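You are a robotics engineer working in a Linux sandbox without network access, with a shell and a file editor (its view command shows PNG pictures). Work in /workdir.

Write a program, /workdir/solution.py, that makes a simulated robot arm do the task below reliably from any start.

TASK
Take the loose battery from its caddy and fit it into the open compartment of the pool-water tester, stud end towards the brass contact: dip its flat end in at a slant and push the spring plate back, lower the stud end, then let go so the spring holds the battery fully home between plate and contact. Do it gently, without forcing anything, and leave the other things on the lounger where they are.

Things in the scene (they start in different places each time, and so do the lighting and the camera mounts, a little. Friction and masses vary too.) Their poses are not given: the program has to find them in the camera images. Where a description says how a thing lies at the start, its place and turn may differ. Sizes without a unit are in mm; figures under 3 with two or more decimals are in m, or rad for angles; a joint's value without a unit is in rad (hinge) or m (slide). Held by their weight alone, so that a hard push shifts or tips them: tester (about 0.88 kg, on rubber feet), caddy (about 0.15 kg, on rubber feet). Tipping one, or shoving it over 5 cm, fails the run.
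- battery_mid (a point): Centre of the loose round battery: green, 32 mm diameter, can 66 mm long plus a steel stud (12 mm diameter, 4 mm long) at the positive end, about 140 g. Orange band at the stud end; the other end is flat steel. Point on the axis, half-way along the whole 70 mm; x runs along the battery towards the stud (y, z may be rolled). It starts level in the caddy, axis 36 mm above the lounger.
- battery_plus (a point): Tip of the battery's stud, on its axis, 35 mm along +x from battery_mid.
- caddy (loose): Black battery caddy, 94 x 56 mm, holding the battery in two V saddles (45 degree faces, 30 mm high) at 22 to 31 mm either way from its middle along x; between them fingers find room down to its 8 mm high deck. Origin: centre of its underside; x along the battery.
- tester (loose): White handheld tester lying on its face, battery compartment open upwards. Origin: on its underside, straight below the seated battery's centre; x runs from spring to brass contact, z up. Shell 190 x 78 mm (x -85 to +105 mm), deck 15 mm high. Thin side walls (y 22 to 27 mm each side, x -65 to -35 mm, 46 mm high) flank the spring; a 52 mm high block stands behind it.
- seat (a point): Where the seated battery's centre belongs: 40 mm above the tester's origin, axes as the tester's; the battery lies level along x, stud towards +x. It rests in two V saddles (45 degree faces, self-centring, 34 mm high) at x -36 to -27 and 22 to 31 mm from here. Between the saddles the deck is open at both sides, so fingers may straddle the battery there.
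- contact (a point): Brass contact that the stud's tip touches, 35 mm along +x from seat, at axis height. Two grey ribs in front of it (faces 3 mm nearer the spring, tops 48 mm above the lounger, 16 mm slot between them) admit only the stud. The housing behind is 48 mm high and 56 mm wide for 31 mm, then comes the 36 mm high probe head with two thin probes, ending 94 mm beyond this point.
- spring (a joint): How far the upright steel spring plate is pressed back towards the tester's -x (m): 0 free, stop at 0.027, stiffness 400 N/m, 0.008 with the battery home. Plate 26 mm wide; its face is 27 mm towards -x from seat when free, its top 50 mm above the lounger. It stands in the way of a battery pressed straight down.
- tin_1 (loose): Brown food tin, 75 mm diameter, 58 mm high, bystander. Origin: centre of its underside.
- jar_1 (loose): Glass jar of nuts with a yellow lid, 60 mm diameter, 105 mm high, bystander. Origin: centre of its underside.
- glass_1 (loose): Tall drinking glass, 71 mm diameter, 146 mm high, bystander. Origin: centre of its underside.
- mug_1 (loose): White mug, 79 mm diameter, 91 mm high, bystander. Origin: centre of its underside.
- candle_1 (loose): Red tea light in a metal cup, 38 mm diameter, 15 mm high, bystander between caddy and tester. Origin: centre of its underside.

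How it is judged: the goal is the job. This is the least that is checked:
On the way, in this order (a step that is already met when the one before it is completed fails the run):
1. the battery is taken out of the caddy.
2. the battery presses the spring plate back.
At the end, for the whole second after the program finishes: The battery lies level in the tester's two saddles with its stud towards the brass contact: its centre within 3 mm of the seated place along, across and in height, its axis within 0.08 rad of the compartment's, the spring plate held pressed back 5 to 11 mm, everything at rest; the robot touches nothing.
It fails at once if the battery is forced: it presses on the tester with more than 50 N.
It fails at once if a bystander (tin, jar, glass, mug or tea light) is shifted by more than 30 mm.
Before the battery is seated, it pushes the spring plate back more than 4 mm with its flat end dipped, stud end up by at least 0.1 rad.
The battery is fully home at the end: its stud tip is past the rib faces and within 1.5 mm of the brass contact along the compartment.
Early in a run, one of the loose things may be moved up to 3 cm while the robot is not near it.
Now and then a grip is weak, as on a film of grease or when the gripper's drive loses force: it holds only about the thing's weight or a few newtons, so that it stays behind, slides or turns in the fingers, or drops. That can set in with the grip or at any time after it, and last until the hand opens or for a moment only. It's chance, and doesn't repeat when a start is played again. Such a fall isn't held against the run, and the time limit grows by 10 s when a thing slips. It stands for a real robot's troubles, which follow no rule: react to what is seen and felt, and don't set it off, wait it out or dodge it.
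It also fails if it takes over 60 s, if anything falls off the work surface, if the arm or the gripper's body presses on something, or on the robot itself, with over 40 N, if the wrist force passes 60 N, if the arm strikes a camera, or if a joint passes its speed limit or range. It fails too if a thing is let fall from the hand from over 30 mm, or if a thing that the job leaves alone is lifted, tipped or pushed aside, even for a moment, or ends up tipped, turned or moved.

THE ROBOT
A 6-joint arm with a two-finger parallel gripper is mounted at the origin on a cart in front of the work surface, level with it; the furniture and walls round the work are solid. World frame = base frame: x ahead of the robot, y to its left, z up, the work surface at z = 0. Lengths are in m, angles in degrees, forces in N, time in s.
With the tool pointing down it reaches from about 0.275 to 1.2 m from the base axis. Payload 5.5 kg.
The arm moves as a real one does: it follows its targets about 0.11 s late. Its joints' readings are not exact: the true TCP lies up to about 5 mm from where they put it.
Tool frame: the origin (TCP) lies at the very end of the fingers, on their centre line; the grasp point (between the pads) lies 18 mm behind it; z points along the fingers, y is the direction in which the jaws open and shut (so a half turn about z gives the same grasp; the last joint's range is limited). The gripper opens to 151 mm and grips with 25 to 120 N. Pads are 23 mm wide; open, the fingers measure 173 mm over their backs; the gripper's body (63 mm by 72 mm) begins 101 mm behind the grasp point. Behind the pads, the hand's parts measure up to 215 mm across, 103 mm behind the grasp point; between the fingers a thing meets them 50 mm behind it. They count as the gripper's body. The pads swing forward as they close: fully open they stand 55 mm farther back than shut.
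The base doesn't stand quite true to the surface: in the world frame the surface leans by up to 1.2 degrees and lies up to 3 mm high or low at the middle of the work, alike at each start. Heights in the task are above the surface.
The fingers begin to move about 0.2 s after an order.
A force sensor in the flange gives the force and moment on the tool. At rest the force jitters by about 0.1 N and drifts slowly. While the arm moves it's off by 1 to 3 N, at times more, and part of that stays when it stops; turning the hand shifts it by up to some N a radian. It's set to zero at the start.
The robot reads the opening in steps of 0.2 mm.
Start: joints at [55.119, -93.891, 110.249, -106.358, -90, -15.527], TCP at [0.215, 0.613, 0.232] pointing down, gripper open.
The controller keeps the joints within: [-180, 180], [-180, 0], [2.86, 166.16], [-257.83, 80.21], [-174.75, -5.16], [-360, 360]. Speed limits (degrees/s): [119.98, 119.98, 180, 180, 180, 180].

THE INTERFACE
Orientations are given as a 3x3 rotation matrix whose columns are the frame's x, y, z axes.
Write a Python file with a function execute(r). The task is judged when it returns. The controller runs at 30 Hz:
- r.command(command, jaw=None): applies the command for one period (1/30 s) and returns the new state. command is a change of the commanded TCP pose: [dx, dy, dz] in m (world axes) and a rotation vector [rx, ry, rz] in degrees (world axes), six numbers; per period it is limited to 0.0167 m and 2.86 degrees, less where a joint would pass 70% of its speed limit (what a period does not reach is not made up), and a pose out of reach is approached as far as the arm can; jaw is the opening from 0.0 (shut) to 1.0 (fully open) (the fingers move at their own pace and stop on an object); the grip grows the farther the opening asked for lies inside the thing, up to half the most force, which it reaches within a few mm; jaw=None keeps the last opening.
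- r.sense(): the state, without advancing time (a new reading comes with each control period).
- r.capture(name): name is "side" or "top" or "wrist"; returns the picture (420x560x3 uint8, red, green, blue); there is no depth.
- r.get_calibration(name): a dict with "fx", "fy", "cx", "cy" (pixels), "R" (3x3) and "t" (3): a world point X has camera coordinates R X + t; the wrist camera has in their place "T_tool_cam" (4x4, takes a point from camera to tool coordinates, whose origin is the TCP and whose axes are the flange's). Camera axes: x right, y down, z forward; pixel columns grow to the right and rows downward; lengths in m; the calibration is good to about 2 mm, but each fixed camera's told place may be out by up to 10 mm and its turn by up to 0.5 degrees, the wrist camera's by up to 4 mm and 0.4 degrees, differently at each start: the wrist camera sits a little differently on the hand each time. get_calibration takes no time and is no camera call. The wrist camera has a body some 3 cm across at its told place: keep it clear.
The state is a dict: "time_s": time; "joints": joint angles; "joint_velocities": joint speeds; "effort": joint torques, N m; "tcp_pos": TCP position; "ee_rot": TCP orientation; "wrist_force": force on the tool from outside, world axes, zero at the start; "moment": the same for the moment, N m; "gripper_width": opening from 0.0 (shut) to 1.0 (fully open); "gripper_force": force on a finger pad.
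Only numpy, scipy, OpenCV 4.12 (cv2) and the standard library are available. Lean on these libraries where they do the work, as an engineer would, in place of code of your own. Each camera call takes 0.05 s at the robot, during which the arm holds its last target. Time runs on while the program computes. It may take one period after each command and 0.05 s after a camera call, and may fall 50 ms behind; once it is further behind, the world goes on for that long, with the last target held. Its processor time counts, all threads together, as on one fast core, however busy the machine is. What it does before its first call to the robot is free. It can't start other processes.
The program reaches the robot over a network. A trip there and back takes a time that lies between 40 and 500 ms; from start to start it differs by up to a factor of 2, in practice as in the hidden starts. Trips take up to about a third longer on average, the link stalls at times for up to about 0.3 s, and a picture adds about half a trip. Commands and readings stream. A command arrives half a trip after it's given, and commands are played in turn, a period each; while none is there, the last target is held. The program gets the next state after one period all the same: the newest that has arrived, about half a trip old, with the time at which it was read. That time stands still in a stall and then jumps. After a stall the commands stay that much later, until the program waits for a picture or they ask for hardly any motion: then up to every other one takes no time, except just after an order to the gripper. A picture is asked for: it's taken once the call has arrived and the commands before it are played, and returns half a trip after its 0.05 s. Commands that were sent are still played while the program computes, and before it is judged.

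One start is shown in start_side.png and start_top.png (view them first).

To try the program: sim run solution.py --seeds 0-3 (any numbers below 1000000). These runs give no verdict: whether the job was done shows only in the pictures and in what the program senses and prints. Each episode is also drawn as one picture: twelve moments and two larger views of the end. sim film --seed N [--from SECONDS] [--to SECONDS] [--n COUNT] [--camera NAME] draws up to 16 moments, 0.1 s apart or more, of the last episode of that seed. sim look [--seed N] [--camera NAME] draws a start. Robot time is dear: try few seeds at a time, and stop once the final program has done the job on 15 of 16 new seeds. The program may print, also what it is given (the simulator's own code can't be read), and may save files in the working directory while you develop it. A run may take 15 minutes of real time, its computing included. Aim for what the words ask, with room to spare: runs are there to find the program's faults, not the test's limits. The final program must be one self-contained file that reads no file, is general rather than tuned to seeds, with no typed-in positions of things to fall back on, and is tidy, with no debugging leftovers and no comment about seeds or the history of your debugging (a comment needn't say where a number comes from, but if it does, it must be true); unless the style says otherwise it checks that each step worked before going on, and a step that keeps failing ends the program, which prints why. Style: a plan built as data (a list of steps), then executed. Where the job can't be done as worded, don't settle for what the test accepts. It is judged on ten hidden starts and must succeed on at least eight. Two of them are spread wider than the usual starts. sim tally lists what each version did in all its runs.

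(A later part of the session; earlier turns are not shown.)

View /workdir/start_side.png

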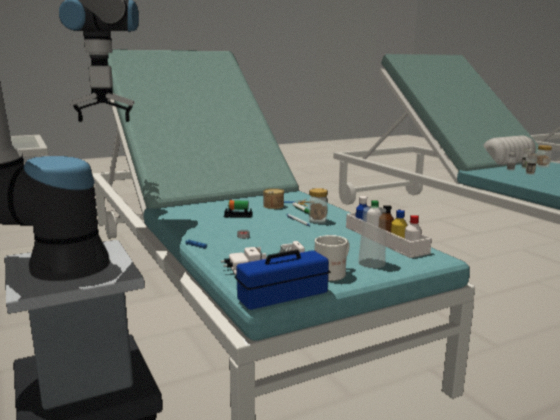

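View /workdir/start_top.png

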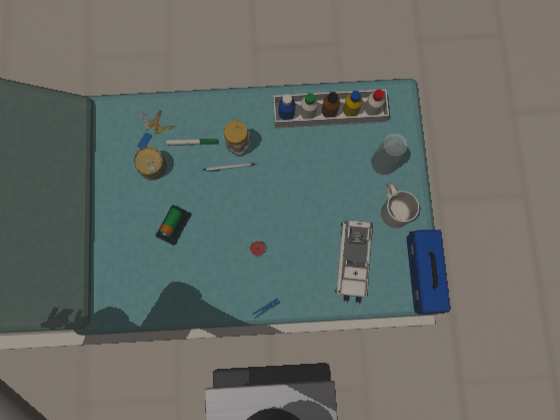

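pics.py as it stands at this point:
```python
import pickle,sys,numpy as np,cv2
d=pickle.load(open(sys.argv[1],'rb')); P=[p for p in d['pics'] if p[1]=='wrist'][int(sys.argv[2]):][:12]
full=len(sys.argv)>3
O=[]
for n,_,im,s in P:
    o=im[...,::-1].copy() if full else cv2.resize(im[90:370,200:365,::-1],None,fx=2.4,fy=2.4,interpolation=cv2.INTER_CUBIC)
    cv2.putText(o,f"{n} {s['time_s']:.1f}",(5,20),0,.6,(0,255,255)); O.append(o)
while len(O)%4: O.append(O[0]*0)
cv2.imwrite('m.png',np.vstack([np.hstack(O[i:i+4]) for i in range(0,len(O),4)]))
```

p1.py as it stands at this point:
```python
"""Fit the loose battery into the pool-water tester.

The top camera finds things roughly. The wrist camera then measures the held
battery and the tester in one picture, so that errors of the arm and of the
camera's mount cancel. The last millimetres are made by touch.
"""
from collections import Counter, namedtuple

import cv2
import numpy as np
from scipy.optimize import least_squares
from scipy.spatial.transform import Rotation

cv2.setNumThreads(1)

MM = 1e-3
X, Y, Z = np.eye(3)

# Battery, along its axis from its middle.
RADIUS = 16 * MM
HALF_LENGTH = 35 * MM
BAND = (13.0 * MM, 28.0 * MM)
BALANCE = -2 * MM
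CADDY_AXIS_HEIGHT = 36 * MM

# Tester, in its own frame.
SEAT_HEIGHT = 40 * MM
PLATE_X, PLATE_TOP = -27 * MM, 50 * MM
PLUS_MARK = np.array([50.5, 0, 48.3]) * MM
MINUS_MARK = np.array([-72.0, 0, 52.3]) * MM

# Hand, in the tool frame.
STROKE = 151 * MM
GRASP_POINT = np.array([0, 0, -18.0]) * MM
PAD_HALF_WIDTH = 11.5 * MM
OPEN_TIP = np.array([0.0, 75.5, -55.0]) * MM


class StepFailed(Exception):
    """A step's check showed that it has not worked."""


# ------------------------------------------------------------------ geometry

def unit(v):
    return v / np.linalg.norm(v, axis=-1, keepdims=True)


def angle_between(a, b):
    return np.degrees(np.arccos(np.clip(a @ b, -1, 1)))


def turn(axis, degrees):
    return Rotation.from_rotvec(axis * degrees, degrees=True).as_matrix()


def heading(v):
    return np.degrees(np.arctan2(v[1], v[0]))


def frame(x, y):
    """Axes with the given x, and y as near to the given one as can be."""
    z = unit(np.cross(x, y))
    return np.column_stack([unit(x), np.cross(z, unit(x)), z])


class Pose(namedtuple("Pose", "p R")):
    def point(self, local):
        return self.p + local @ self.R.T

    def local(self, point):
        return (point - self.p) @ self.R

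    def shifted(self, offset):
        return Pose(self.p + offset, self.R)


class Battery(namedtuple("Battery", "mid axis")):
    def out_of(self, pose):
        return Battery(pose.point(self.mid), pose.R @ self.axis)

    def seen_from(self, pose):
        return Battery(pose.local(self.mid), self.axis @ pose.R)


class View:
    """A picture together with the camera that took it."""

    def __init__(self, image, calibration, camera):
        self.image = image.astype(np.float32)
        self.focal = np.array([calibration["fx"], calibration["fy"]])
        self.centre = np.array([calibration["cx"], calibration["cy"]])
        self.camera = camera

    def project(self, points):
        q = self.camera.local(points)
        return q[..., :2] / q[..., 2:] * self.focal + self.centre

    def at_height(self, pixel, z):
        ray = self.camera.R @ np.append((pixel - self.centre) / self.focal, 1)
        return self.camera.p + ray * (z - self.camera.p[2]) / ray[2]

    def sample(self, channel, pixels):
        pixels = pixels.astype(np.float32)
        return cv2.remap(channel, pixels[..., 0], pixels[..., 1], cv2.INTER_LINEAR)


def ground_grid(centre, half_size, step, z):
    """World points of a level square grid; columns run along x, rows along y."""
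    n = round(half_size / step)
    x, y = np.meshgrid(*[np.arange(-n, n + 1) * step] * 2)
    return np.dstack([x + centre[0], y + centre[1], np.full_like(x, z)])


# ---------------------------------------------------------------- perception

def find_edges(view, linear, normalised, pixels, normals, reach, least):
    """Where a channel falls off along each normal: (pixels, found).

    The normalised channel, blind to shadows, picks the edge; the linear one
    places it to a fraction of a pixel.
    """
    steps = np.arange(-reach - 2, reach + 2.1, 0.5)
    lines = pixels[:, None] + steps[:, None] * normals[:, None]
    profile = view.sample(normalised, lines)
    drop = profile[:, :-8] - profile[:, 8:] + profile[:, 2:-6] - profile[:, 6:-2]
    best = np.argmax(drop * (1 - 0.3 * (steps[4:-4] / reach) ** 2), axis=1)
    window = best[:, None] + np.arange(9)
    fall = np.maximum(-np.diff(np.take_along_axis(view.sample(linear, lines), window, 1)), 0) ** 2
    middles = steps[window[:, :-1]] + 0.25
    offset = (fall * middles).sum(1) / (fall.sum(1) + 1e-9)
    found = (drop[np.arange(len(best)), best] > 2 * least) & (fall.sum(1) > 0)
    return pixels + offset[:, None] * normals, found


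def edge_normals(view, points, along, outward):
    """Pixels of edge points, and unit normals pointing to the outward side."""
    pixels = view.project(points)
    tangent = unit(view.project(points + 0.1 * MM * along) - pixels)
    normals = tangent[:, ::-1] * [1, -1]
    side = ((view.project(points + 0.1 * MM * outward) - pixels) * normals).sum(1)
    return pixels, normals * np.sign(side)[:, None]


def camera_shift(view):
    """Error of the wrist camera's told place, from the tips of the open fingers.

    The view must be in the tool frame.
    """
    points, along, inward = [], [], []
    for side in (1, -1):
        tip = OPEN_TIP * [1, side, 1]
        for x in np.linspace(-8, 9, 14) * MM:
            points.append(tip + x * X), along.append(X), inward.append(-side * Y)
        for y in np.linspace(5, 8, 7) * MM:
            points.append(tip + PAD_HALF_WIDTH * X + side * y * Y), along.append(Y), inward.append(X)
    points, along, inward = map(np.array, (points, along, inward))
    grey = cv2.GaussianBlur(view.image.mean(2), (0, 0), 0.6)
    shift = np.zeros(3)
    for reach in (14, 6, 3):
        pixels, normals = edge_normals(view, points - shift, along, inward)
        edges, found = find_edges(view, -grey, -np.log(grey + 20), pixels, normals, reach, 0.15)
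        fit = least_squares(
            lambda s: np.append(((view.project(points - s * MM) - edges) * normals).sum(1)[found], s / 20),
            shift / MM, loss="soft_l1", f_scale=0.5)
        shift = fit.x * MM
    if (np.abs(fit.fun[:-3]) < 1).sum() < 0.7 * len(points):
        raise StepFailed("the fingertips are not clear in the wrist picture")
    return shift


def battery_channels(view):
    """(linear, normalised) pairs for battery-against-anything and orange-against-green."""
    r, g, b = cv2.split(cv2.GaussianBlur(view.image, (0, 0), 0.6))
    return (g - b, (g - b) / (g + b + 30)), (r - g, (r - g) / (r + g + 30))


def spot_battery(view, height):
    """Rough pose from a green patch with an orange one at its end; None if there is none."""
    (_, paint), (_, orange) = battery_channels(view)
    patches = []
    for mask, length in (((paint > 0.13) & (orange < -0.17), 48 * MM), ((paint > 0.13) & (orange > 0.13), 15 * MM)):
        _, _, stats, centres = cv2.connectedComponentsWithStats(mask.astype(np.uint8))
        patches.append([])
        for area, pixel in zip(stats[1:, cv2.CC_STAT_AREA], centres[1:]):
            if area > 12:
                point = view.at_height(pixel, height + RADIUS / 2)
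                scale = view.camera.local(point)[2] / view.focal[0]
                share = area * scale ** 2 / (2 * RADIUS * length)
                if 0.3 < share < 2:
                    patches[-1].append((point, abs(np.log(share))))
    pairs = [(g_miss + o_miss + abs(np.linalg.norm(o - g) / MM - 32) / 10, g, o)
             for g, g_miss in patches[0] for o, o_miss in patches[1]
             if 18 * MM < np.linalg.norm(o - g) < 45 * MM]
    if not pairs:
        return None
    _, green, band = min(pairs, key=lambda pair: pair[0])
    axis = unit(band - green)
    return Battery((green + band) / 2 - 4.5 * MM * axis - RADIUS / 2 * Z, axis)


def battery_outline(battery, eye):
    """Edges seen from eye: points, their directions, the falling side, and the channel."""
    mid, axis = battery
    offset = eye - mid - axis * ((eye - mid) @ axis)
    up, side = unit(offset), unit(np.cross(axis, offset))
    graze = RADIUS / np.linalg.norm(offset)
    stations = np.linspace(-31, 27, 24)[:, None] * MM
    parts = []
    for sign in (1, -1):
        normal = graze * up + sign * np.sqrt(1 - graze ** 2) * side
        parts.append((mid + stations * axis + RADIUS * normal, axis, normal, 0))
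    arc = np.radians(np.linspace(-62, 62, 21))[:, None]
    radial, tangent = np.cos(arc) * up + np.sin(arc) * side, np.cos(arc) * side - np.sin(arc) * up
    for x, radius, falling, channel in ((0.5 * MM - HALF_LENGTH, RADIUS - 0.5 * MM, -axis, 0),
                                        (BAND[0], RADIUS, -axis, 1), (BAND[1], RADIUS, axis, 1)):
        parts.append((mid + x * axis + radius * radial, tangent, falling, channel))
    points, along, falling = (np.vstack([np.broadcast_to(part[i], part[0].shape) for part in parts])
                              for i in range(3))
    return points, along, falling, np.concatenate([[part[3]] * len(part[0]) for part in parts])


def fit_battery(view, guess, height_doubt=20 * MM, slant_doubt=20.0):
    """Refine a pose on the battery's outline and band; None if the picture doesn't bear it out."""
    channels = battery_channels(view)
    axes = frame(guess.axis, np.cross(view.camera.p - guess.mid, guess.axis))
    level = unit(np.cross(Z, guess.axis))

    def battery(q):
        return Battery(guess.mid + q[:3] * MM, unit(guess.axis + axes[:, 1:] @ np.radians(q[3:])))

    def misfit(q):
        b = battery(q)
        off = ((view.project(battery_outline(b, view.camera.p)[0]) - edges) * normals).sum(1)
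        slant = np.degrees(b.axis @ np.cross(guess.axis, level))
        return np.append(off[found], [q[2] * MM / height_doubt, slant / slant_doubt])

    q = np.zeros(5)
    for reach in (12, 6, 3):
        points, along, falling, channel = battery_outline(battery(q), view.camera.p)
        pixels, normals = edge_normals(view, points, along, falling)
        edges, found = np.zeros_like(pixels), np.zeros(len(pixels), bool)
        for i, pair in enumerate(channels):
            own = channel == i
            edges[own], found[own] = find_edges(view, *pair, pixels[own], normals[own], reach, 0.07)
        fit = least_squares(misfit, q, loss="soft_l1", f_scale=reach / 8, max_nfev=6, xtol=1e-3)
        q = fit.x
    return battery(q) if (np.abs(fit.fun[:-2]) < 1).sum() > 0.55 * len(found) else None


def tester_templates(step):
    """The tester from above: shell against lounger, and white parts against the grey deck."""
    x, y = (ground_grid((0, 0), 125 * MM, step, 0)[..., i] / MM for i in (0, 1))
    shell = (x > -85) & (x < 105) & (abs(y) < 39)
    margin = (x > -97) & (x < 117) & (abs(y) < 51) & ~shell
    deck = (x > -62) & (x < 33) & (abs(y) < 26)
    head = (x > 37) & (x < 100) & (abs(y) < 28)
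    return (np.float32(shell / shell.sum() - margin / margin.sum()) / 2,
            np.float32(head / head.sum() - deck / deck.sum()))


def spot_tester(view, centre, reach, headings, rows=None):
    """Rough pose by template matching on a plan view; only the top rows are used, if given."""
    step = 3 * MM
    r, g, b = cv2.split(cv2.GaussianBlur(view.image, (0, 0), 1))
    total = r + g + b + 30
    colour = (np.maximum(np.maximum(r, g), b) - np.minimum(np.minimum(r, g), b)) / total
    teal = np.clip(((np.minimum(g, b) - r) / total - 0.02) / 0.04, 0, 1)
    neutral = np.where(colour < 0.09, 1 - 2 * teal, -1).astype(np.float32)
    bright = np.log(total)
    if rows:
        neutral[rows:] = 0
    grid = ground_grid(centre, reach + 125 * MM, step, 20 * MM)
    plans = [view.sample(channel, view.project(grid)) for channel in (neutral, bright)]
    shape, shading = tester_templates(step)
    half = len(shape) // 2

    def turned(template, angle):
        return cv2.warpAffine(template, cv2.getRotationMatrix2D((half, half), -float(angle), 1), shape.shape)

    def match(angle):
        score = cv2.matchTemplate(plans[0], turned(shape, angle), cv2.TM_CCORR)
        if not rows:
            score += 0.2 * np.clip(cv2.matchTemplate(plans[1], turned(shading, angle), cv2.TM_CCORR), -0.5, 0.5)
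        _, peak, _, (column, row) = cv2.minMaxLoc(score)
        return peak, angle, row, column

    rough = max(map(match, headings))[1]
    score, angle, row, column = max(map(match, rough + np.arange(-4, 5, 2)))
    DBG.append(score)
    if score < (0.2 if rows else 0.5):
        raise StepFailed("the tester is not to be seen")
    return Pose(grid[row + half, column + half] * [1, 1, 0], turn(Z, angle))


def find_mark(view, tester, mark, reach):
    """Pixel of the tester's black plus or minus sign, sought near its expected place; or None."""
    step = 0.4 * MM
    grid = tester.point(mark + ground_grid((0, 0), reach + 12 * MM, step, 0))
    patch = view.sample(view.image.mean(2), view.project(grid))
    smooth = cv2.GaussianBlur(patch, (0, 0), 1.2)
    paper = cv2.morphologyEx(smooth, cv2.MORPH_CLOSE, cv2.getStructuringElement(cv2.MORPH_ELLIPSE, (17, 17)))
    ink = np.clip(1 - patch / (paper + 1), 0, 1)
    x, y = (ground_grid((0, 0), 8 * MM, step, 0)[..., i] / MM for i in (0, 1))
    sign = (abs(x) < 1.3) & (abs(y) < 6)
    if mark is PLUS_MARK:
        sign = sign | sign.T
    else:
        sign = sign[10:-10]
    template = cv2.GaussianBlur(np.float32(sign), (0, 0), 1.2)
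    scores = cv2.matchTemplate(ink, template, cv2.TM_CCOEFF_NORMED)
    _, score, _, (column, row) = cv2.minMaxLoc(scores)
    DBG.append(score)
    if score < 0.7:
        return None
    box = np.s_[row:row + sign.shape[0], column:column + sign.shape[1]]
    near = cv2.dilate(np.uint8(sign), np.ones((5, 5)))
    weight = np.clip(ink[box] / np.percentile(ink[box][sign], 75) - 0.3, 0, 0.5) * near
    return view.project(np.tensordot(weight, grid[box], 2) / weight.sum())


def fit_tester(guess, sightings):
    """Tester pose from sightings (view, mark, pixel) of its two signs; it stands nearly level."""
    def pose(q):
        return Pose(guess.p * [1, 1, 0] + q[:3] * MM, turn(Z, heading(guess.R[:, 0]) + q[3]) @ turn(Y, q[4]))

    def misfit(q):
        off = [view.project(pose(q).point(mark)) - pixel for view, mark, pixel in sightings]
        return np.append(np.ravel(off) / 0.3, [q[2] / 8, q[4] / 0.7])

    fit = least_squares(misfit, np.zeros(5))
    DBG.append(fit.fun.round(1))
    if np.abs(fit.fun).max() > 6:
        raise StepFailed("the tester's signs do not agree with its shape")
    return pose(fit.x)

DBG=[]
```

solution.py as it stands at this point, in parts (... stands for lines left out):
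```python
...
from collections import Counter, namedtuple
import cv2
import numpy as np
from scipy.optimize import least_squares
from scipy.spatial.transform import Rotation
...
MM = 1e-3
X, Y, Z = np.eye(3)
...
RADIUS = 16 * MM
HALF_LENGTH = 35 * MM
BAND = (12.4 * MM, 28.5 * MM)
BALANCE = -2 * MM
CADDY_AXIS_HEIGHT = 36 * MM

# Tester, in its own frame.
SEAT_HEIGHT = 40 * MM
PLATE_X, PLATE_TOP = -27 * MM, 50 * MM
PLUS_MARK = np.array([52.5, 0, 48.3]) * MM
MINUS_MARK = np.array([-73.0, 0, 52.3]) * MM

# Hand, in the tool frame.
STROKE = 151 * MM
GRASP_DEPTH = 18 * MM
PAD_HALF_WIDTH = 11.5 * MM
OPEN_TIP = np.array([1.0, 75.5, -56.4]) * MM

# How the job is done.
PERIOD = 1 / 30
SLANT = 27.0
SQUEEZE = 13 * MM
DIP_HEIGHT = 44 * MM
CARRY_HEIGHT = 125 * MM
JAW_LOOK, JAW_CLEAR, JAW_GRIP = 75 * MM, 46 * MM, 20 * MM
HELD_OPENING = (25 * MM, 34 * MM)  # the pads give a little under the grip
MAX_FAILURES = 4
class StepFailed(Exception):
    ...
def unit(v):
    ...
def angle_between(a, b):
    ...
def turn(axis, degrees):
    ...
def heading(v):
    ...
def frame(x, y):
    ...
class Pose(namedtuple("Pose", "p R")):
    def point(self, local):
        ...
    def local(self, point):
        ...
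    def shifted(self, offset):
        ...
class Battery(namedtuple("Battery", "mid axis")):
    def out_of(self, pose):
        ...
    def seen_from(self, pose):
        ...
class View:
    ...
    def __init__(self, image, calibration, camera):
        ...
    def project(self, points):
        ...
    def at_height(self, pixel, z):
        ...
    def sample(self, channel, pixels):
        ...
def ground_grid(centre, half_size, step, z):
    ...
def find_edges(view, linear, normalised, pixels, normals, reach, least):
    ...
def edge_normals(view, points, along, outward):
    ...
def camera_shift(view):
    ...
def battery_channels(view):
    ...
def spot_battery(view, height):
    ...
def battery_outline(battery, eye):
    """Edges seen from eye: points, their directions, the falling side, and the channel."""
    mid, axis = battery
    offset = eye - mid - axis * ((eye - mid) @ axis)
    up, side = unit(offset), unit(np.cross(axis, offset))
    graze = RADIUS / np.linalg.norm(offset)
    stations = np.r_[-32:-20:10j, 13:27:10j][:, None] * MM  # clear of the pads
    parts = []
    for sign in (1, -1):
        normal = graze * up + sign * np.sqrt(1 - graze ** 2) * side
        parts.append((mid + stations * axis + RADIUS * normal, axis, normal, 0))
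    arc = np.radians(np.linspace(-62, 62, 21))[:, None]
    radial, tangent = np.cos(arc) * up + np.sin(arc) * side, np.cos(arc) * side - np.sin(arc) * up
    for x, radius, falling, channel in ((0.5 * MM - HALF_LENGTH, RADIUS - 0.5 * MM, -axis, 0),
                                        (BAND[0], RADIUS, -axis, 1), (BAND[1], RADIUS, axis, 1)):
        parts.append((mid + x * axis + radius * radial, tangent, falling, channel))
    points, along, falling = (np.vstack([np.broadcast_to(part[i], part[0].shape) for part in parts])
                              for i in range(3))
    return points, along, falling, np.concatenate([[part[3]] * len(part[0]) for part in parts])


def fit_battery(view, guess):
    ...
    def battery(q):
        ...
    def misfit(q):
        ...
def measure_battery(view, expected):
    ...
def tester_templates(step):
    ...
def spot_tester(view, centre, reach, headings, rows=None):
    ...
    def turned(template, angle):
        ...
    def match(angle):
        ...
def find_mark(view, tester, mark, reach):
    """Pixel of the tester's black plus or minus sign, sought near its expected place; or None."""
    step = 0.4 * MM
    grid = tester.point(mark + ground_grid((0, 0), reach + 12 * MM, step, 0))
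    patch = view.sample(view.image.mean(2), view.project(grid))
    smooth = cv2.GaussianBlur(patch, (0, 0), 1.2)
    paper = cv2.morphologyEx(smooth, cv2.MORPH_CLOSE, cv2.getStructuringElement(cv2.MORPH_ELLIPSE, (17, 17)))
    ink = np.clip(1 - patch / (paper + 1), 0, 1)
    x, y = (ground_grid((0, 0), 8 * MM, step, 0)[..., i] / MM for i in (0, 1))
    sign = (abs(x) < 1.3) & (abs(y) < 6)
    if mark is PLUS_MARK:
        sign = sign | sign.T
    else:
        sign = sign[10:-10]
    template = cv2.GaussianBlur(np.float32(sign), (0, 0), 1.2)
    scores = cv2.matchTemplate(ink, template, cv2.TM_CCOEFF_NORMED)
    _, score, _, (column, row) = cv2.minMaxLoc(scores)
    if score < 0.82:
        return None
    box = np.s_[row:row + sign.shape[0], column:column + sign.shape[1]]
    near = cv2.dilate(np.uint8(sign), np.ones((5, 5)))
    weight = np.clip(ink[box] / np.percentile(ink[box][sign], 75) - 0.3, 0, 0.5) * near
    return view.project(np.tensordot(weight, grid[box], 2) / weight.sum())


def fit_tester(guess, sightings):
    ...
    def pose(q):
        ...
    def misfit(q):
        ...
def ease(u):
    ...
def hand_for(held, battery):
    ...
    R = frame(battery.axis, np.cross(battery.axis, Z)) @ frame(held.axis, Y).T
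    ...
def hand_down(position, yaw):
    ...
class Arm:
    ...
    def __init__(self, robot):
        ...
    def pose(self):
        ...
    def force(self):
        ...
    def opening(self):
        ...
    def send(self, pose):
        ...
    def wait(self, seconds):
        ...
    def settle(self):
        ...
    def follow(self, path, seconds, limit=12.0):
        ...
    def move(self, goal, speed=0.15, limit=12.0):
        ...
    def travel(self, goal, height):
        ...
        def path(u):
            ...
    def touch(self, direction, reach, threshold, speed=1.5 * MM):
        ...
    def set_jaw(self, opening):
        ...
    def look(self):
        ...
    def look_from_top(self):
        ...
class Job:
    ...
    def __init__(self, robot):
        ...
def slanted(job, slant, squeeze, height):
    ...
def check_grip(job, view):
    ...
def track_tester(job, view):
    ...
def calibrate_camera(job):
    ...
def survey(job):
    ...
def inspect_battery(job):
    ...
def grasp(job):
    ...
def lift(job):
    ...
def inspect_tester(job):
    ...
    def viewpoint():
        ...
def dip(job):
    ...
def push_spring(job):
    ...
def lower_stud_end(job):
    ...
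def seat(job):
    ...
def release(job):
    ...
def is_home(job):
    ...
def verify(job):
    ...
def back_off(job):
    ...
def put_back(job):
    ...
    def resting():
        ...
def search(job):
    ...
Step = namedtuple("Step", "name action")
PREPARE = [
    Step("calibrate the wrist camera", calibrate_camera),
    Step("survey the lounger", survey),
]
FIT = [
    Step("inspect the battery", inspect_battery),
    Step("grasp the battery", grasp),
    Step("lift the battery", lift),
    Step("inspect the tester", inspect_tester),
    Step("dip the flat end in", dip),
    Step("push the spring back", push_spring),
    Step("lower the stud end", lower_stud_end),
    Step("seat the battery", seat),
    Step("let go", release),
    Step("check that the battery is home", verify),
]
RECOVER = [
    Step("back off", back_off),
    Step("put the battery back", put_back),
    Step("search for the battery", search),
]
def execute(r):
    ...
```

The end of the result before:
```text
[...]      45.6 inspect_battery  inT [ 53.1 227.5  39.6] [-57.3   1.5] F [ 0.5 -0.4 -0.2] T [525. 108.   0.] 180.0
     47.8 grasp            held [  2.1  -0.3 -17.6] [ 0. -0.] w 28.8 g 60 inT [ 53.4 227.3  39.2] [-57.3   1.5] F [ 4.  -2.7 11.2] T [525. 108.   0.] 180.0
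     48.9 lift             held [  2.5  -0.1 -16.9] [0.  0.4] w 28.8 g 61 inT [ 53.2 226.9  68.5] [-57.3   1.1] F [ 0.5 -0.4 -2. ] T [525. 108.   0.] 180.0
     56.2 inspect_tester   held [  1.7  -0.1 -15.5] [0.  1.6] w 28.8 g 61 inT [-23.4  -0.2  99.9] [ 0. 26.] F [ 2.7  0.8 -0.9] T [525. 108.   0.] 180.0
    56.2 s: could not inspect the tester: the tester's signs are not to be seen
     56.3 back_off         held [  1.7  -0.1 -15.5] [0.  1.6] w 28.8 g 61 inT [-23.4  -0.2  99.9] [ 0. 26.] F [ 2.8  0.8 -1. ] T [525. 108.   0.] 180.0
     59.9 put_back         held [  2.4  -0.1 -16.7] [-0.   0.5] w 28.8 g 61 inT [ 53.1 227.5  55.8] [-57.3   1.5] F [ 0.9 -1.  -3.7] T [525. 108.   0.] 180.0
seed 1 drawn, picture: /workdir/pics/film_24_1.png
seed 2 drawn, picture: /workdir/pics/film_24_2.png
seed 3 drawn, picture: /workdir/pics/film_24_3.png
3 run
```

```bash
cd /workdir; cat > post2.py <<'E'

def views(job):
    a=job.arm; T=job.tester; a.jaw=0.12
    for x,y,z,yaw,tilt in [(-20,0,90,0,27),(-60,0,90,0,27),(-60,0,160,0,27),(-20,0,160,0,27),(-40,90,100,0,27),(-40,-90,100,0,27),(-150,0,170,0,27),(-20,0,80,0,0),(-70,0,100,0,0),(-10,-50,90,90,0),(-10,-50,90,90,25)]:
        a.travel(Pose(T.point(np.array([x,y,z])*MM),T.R@turn(Z,yaw)@turn(Y,-tilt)@np.diag([1.,-1,-1])),0); a.look()
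FIT[:]=[Step('v',views)]
E
cat solution.py harness.py post2.py | sed 's#d/r_#d/c_#' > dev.py; sim run dev.py --seeds 1-3 | grep -e pkl -e seed; for f in $(ls -tr d/c_*); do echo $f; done; python3 pics.py $(ls -tr d/c_* | head -1) 0 full
```

View /workdir/m.png

```text
seed 1: ran (19.16 s, 0.07 s of it while the program computed)
    d/c_02ba.pkl
seed 2: ran (20.07 s, 0.06 s of it while the program computed)
    d/c_4108.pkl
seed 3: ran (20.47 s, 0.05 s of it while the program computed)
    d/c_fdf8.pkl
seed 1 drawn, picture: /workdir/pics/film_27_1.png
seed 2 drawn, picture: /workdir/pics/film_27_2.png
seed 3 drawn, picture: /workdir/pics/film_27_3.png
d/c_02ba.pkl
d/c_4108.pkl
d/c_fdf8.pkl
```

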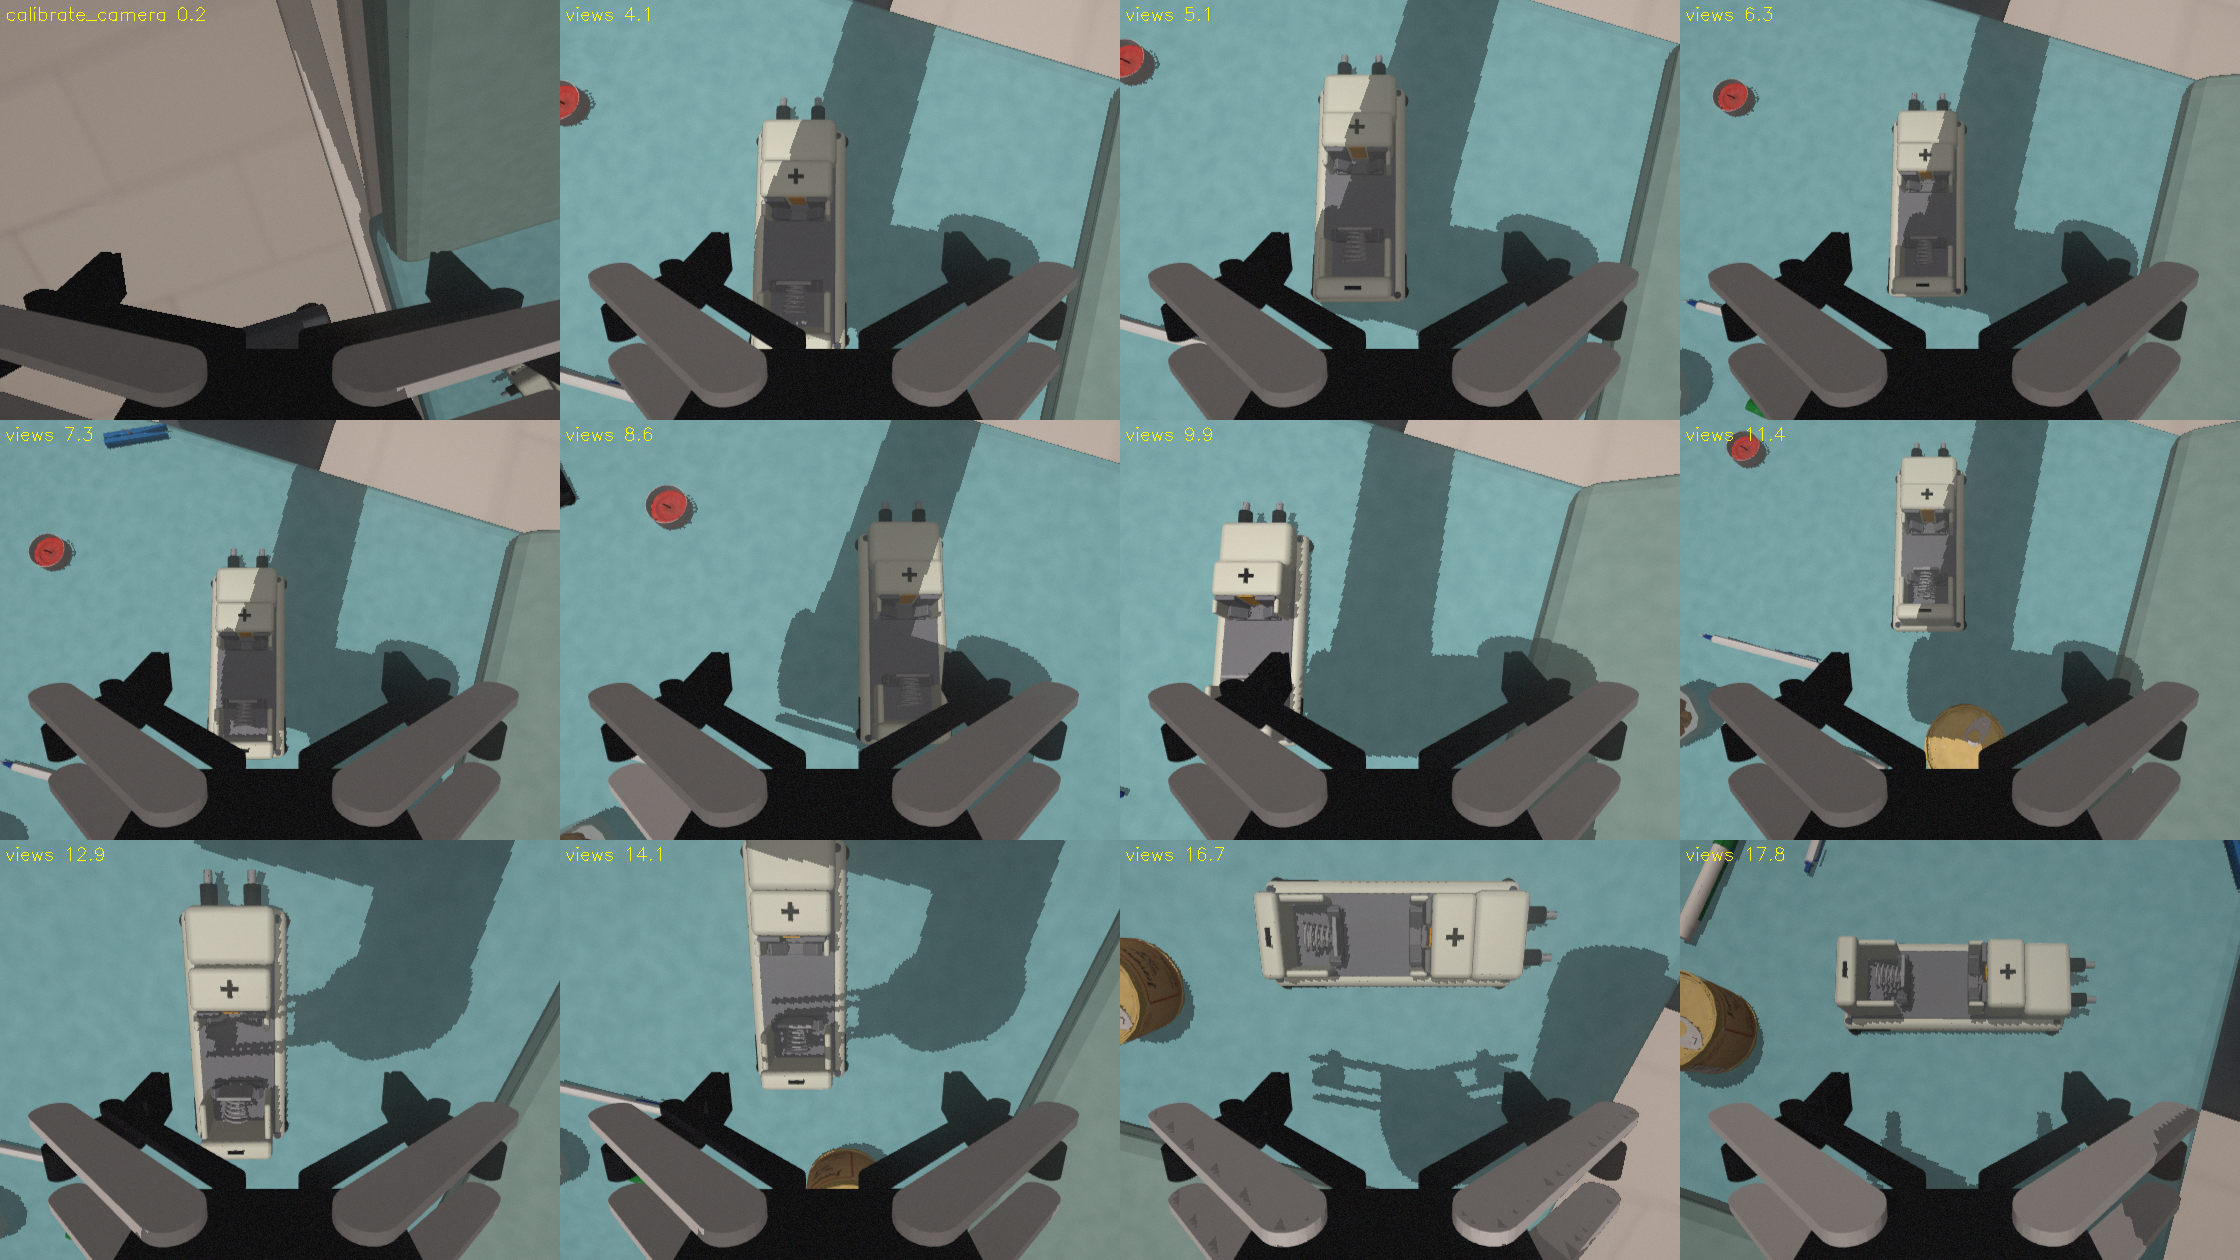

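```bash
cd /workdir; cat > t3.py <<'E'
from solution import *
import pickle,glob
np.set_printoptions(precision=2,suppress=True,linewidth=170)
S=[]
for f in ('02ba','4108','fdf8'):
    d=pickle.load(open(f'd/c_{f}.pkl','rb')); c=d['cal']; T=c['T_tool_cam']; M=Pose(*d['info'][-1][4]); t=Pose(*d['info'][-1][1])
    P=[p for p in d['pics'] if p[0]=='views']; obs=[]
    V=[View(im,c,Pose(s['tcp_pos']+s['ee_rot']@M.p,s['ee_rot']@M.R)) for _,_,im,s in P]
    print(f,'pad shift',(M.p-T[:3,3])*1e3,'top',t.p*1e3,heading(t.R[:,0]))
    for i in (2,8,9,10,6,1):
        pp=[find_mark(V[i],t,m,.035) for m in (PLUS_MARK,MINUS_MARK)]
        if all(p is not None for p in pp):
            t2=fit_tester(t,[(V[i],PLUS_MARK,pp[0]),(V[i],MINUS_MARK,pp[1])]); print(' single',i,t2.p*1e3,round(heading(t2.R[:,0]),2))
    for i,v in enumerate(V):
        for k,m in enumerate((PLUS_MARK,MINUS_MARK)):
            p=find_mark(v,t2,m,.008)
            if p is not None: obs.append((i,k,p))
    print(' missing',[(i,k) for i in range(11) for k in (0,1) if (i,k) not in [o[:2] for o in obs]])
    S.append((P,obs,t2))
def f(q,free):
    out=[]
    for j,(P,obs,t) in enumerate(S):
        x=q[4+12*j:16+12*j]; R=Rotation.from_rotvec(x[9:],degrees=True).as_matrix()@T[:3,:3]
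        for i,k,p in obs:
            s=P[i][3]; cam=Pose(s['tcp_pos']+s['ee_rot']@(T[:3,3]+x[6:9]*MM),s['ee_rot']@R); u=cam.local(x[3*k:3*k+3]*MM); u=u[:2]/u[2]
            out+=list(u*(1+q[1]*(u@u))*c['fx']*(1+q[0])+[c['cx']+q[2],c['cy']+q[3]]-p)
        out+=list(x[6:9]/20)+list(x[9:]/2)
    return np.r_[out,q[:4]*np.where(free,1e-3,1e5)]
for free in ([0,0,0,0],[1,0,0,0],[1,1,0,0]):
    q=least_squares(f,np.r_[np.zeros(4),np.ravel([np.r_[t.point(PLUS_MARK)*1e3,t.point(MINUS_MARK)*1e3,np.zeros(6)] for _,_,t in S])],args=(free,),loss='soft_l1',f_scale=.5,x_scale='jac')
    print(free,q.x[:4]*100,'rms',q.fun.std())
    for x in q.x[4:].reshape(-1,12): print('  ',x,np.linalg.norm(x[:3]-x[3:6]))
E
python3 t3.py
```

```text
02ba pad shift [1.22 3.53 0.17] top [525. 231.   0.] -162.0
 single 2 [557.41 206.11  -3.79] -161.9
 single 8 [557.22 206.51  -0.83] -162.3
 single 9 [557.61 207.49  -0.68] -161.66
 single 10 [557.98 207.59  -0.2 ] -162.25
 single 6 [556.26 205.27  -4.61] -161.95
 single 1 [556.68 207.04  -2.53] -161.48
 missing [(0, 1), (3, 1), (4, 1), (5, 1)]
4108 pad shift [ 2.7  -0.07 -0.92] top [546. -90.   0.] 164.0
 single 2 [554.21 -86.08  -2.32] 163.14
 single 8 [554.85 -85.1   -0.09] 164.04
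 single 9 [555.   -85.98   0.37] 163.95
 single 10 [555.21 -87.02   0.71] 162.37
 single 6 [552.93 -85.05  -3.63] 163.84
 single 1 [553.91 -86.1   -1.6 ] 162.8
 missing [(4, 1), (5, 1)]
fdf8 pad shift [-0.61  0.77  1.15] top [528. 117.   0.] -176.00000000000003
 single 2 [552.28 112.24  -3.23] -176.03
 single 8 [552.38 112.1   -0.78] -177.18
 single 9 [552.99 113.05  -0.29] -176.32
 single 10 [553.85 113.36  -0.75] -176.37
 single 6 [551.14 110.67  -4.32] -177.07
 single 1 [552.39 112.05  -0.93] -177.03
 missing [(0, 1), (4, 1), (5, 1)]
[0, 0, 0, 0] [-0. -0. -0.  0.] rms 0.5135119223641913
   [507.34 191.34  47.18 625.58 229.9   53.14  -0.14   2.44   0.78  -0.36   0.21   0.17] 124.50438323174461
   [ 504.95  -70.97   48.22  624.23 -106.22   53.91    1.52   -0.14    0.1    -0.03    0.13   -0.21] 124.5165142581039
   [500.08 110.29  47.45 624.45 117.36  52.63  -1.45   0.42   1.98  -0.29   0.16   0.02] 124.67735266854488
[1, 0, 0, 0] [-0.23 -0.   -0.    0.  ] rms 0.5132205278074261
   [507.34 191.34  47.24 625.58 229.89  53.14  -0.26   2.38   1.4   -0.37   0.2    0.17] 124.49702941566876
   [ 504.96  -70.98   48.29  624.24 -106.23   53.9     1.4    -0.14    0.74   -0.03    0.11   -0.21] 124.50657817500156
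   [500.08 110.29  47.51 624.45 117.35  52.62  -1.59   0.4    2.62  -0.29   0.15   0.02] 124.67460112049677
[1, 1, 0, 0] [-0.24 -0.65 -0.    0.  ] rms 0.5118746433090853
   [507.36 191.37  47.21 625.57 229.91  53.1   -0.29   2.33   1.73  -0.38   0.19   0.16] 124.4702428483042
   [ 504.97  -70.97   48.28  624.22 -106.21   53.83    1.38   -0.11    1.06   -0.03    0.1    -0.21] 124.46512936580942
   [500.1  110.3   47.5  624.45 117.36  52.58  -1.63   0.4    2.9   -0.29   0.14   0.02] 124.64932442039222
```

```bash
cd /workdir; cat >> t3.py <<'E'
k=0;O=[]
for j,(P,obs,t) in enumerate(S):
    r=q.fun[k:k+2*len(obs)].reshape(-1,2); k+=2*len(obs)+6
    row=[]
    for (i,kk,p),e in zip(obs,r):
        o=cv2.warpAffine(P[i][2],np.array([[6,0,90-6*p[0]],[0,6,90-6*p[1]]]),(180,180),flags=cv2.INTER_NEAREST)[...,::-1].copy()
        cv2.circle(o,(90,90),2,(0,0,255),-1);cv2.circle(o,(int(90+6*e[0]),int(90+6*e[1])),2,(0,255,0),-1); cv2.putText(o,f'{i} {e[0]:.1f} {e[1]:.1f}',(2,14),0,.5,(0,0,255)); row.append(o)
    row+=[row[0]*0]*(20-len(row)); O+=[np.hstack(row[:10]),np.hstack(row[10:20])]
cv2.imwrite('m.png',np.vstack(O))
E
python3 t3.py >/dev/null
```

View /workdir/m.png

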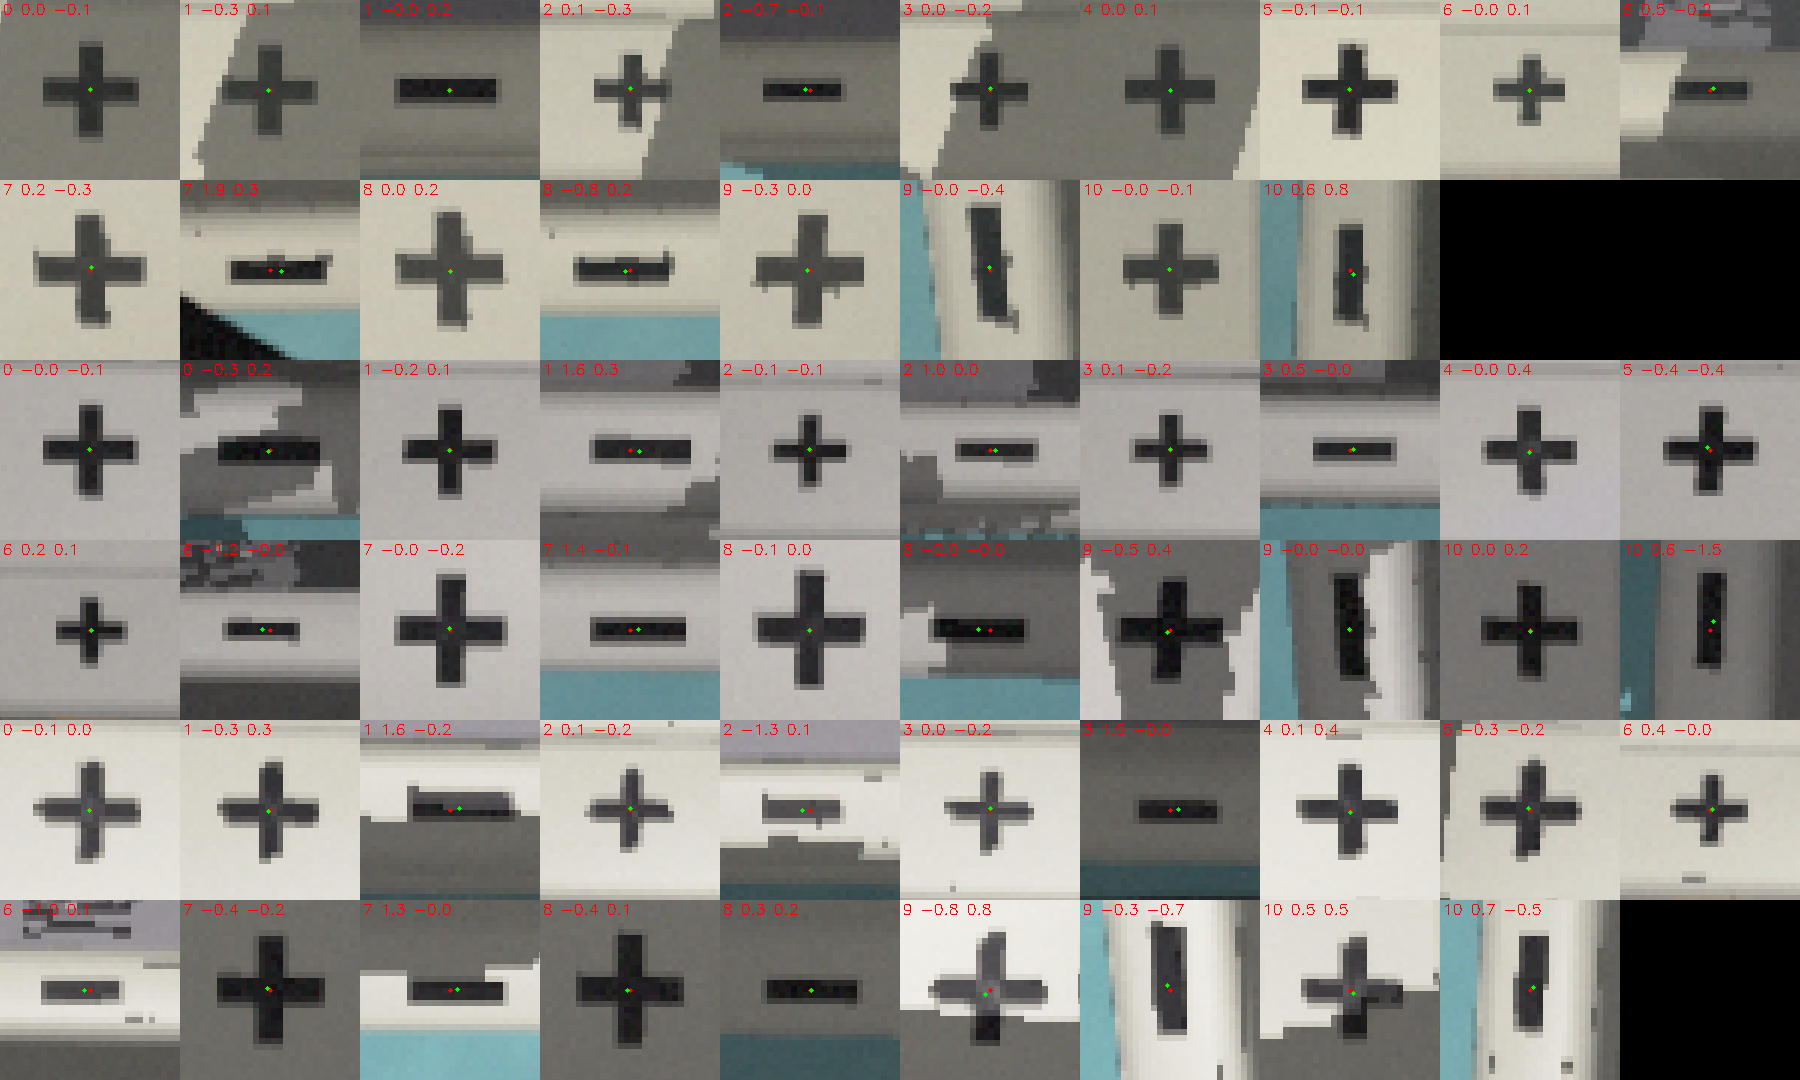

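```bash
cd /workdir; sed -i 's/sign = sign\[10:-10\]/sign = sign[:, 10:-10]/' solution.py; python3 t3.py | head -32
cat > post2.py <<'E'

def views(job):
    a=job.arm; b=job.battery; T=Pose(b.mid*[1,1,0],turn(Z,heading(b.axis))); a.jaw=0.12
    for x,y,z,yaw,tilt in [(0,0,60,0,0),(0,0,110,0,0),(-70,0,70,0,0),(-50,70,70,0,0),(-50,-70,70,0,0),(40,0,70,0,0),(0,0,70,0,25),(-60,0,70,0,25)]:
        a.travel(Pose(T.point(np.array([x,y,z])*MM),T.R@turn(Z,yaw)@turn(Y,-tilt)@np.diag([1.,-1,-1])),0); a.look()
FIT[1:]=[Step('v',views)]
E
cat solution.py harness.py post2.py | sed 's#d/r_#d/b_#' > dev.py; sim run dev.py --seeds 2,3,6 | grep -e pkl -e seed
```

```text
02ba pad shift [1.22 3.53 0.17] top [525. 231.   0.] -162.0
 single 2 [557.41 206.12  -3.79] -161.89
 single 8 [557.13 206.76  -0.93] -162.0
 single 9 [557.69 207.22  -0.76] -161.96
 single 10 [557.93 207.72  -0.23] -162.08
 single 6 [556.23 205.4   -4.6 ] -161.81
 single 1 [556.83 206.57  -2.54] -162.02
 missing [(0, 1), (3, 1), (4, 1), (5, 1)]
4108 pad shift [ 2.7  -0.07 -0.92] top [546. -90.   0.] 164.0
 single 2 [554.29 -85.85  -2.31] 163.41
 single 8 [554.69 -85.61  -0.2 ] 163.44
 single 9 [554.87 -86.44   0.39] 163.44
 single 10 [555.39 -86.37   0.64] 163.12
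 single 6 [552.82 -85.41  -3.63] 163.43
 single 1 [554.08 -85.56  -1.59] 163.43
 missing [(4, 1), (5, 1)]
fdf8 pad shift [-0.61  0.77  1.15] top [528. 117.   0.] -176.00000000000003
 single 2 [552.3  111.66  -3.31] -176.66
 single 8 [552.37 112.37  -0.75] -176.88
 single 9 [553.   112.59  -0.41] -176.84
 single 10 [553.87 112.79  -0.86] -176.96
 single 6 [551.04 110.99  -4.45] -176.72
 single 1 [552.23 112.08  -1.31] -176.99
 missing [(0, 1), (4, 1), (5, 1)]
[0, 0, 0, 0] [-0.  0. -0.  0.] rms 0.1888266854569947
   [507.35 191.39  47.1  625.69 229.64  52.57  -0.25   2.56   1.09  -0.34   0.22   0.16] 124.49255766931465
   [ 505.1   -71.04   48.12  624.33 -106.46   54.04    1.33   -0.71    0.08   -0.13    0.13   -0.13] 124.52234302334202
   [500.36 110.19  47.28 624.72 116.75  52.79  -1.83  -1.02   1.93  -0.52   0.17   0.05] 124.64946429132601
[1, 0, 0, 0] [-0.29  0.   -0.    0.  ] rms 0.18770127569284897
   [507.35 191.39  47.18 625.69 229.63  52.57  -0.39   2.48   1.86  -0.35   0.2    0.15] 124.48260795519762
   [ 505.11  -71.05   48.2   624.33 -106.46   54.03    1.17   -0.71    0.87   -0.12    0.11   -0.13] 124.50979659276767
   [500.36 110.19  47.35 624.71 116.74  52.78  -2.01  -1.03   2.74  -0.52   0.16   0.05] 124.64072148679841
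seed 2: ran (14.17 s, 0.07 s of it while the program computed)
    d/b_4108.pkl
seed 3: ran (16.27 s, 0.08 s of it while the program computed)
    d/b_fdf8.pkl
seed 6: ran (16.02 s, 0.07 s of it while the program computed)
    d/b_c64b.pkl
seed 2 drawn, picture: /workdir/pics/film_30_2.png
seed 3 drawn, picture: /workdir/pics/film_30_3.png
seed 6 drawn, picture: /workdir/pics/film_30_6.png
```

```bash
cd /workdir; python3 - <<'E'
s=open('solution.py').read()
s=s.replace("[1.0, 75.5, -56.4]","[0, 75.5, -55]").replace("[-73.0, 0, 52.3]","[-72.0, 0, 52.3]")
s=s.replace("BAND = (","BAND_RADIUS = 16.25 * MM\nRIM = (-34.5 * MM, 15.5 * MM)  # place and radius of the flat end's rounded edge\nCAN=16*MM\nBAND = (")
s=s.replace('''    parts = []
    for sign''','''    radii = np.where(stations > 0, BAND_RADIUS, CAN)
    parts = []
    for sign''').replace("stations * axis + RADIUS * normal","stations * axis + radii * normal")
s=s.replace('''((0.5 * MM - HALF_LENGTH, RADIUS - 0.5 * MM, -axis, 0),
                                        (BAND[0], RADIUS, -axis, 1), (BAND[1], RADIUS, axis, 1)):''','''((*RIM, -axis, 0),
                                        (BAND[0], BAND_RADIUS, -axis, 1), (BAND[1], BAND_RADIUS, axis, 1)):''')
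s=s.replace("-32:-20:10j, 13:27:10j","-32:-20:10j, 14.5:26.5:10j")
open('solution.py','w').write(s)
E
cat > t4.py <<'E'
import solution as so
from solution import *
import pickle,glob
np.set_printoptions(precision=2,suppress=True,linewidth=170)
S=[]
for f in ('4108','fdf8','c64b'):
    d=pickle.load(open(f'd/b_{f}.pkl','rb')); c=d['cal']; T=c['T_tool_cam']; M=Pose(T[:3,3],T[:3,:3]); b=Battery(*d['info'][-1][3])
    sh=camera_shift(View(d['pics'][0][2],c,M)); M=M.shifted(sh); print(f,sh*1e3)
    P=[p for p in d['pics'] if p[0]=='views']; E=[]
    for _,_,im,s in P:
        v=View(im,c,Pose(s['tcp_pos']+s['ee_rot']@M.p,s['ee_rot']@M.R)); sup,b2=fit_battery(v,b); print('  ',round(sup,2),b2.mid*1e3,round(b2.axis[2]*57.3,1))
        pts,al,fa,ch=battery_outline(b2,v.camera.p); px,n=edge_normals(v,pts,al,fa); e=px*0; fo=np.zeros(len(px),bool)
        for i,pair in enumerate(battery_channels(v)): e[ch==i],fo[ch==i]=find_edges(v,*pair,px[ch==i],n[ch==i],3,.07)
        E.append((s,v,e,n,fo))
    S.append((b,M,E))
def f(q):
    so.CAN,so.BAND_RADIUS=q[:2]*MM; so.BAND=q[2:4]*MM; so.RIM=(-34.5*MM,q[4]*MM); out=[]
    for j,(b,M,E) in enumerate(S):
        x=q[5+11*j:16+11*j]; bb=Battery(x[:3]*MM,turn(Z,x[3])@turn(Y,-x[4])@X)
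        for s,v,e,n,fo in E:
            v.camera=Pose(s['tcp_pos']+s['ee_rot']@(M.p+x[5:8]*MM),s['ee_rot']@Rotation.from_rotvec(x[8:],degrees=True).as_matrix()@M.R)
            out+=list(((v.project(battery_outline(bb,v.camera.p)[0])-e)*n).sum(1)[fo])
        out+=list(x[5:8]/2)+list(x[8:]*2)
    return np.array(out)
q=least_squares(f,np.r_[16,16.25,12.4,28.5,15.5,np.ravel([np.r_[b.mid*1e3,heading(b.axis),np.zeros(7)] for b,_,_ in S])],loss='soft_l1',f_scale=.4)
print(q.x[:5],q.fun.std(),np.median(abs(q.fun)));print(q.x[5:].reshape(3,-1))
E
python3 t4.py
```

```text
4108 [ 1.7  -0.07  0.48]
   1.0 [525.65 220.45  33.15] -0.8
   1.0 [525.9  219.87  31.84] -1.3
   1.0 [526.09 220.87  34.24] -0.0
   1.0 [526.48 220.68  34.97] -0.3
   1.0 [525.68 221.02  33.79] -0.2
   1.0 [525.49 220.02  32.79] -0.8
   1.0 [525.32 220.97  33.58] 0.3
   0.98 [525.52 221.58  31.65] 1.6
fdf8 [-1.62  0.77  2.55]
   1.0 [ 471.97 -120.42   35.89] 0.0
   1.0 [ 471.86 -120.96   35.39] -0.2
   1.0 [ 471.57 -120.53   35.88] -0.2
   1.0 [ 471.54 -120.59   35.65] -0.5
   1.0 [ 471.79 -120.42   36.21] -0.2
   1.0 [ 472.15 -120.95   35.78] -0.6
   1.0 [ 471.15 -120.19   34.4 ] 0.0
   0.98 [ 470.69 -119.62   33.18] 1.0
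c64b [-1.32 -0.34  3.84]
   1.0 [558.2  187.24  34.13] -1.0
   1.0 [558.33 186.88  33.84] -0.8
   1.0 [557.52 187.22  34.39] -0.7
   1.0 [557.67 187.38  34.17] -0.7
   1.0 [557.68 187.21  35.02] -0.8
   1.0 [559.12 186.59  33.2 ] -1.5
   1.0 [557.15 187.39  33.72] -0.2
   0.98 [556.34 187.61  32.04] 0.9
[15.81 16.11 12.29 28.65 14.95] 0.3599323857433993 0.16038592779532101
[[ 525.24  224.15   33.59   69.43   -0.39    3.09   -0.      1.6     0.4    -0.07   -0.06]
 [ 471.9  -118.22   36.56   90.98   -0.2     0.42   -0.     -0.89   -0.08    0.45    0.07]
 [ 556.25  189.5    35.92  136.69   -0.23    0.11   -0.     -1.07   -0.18    0.55    0.14]]
```

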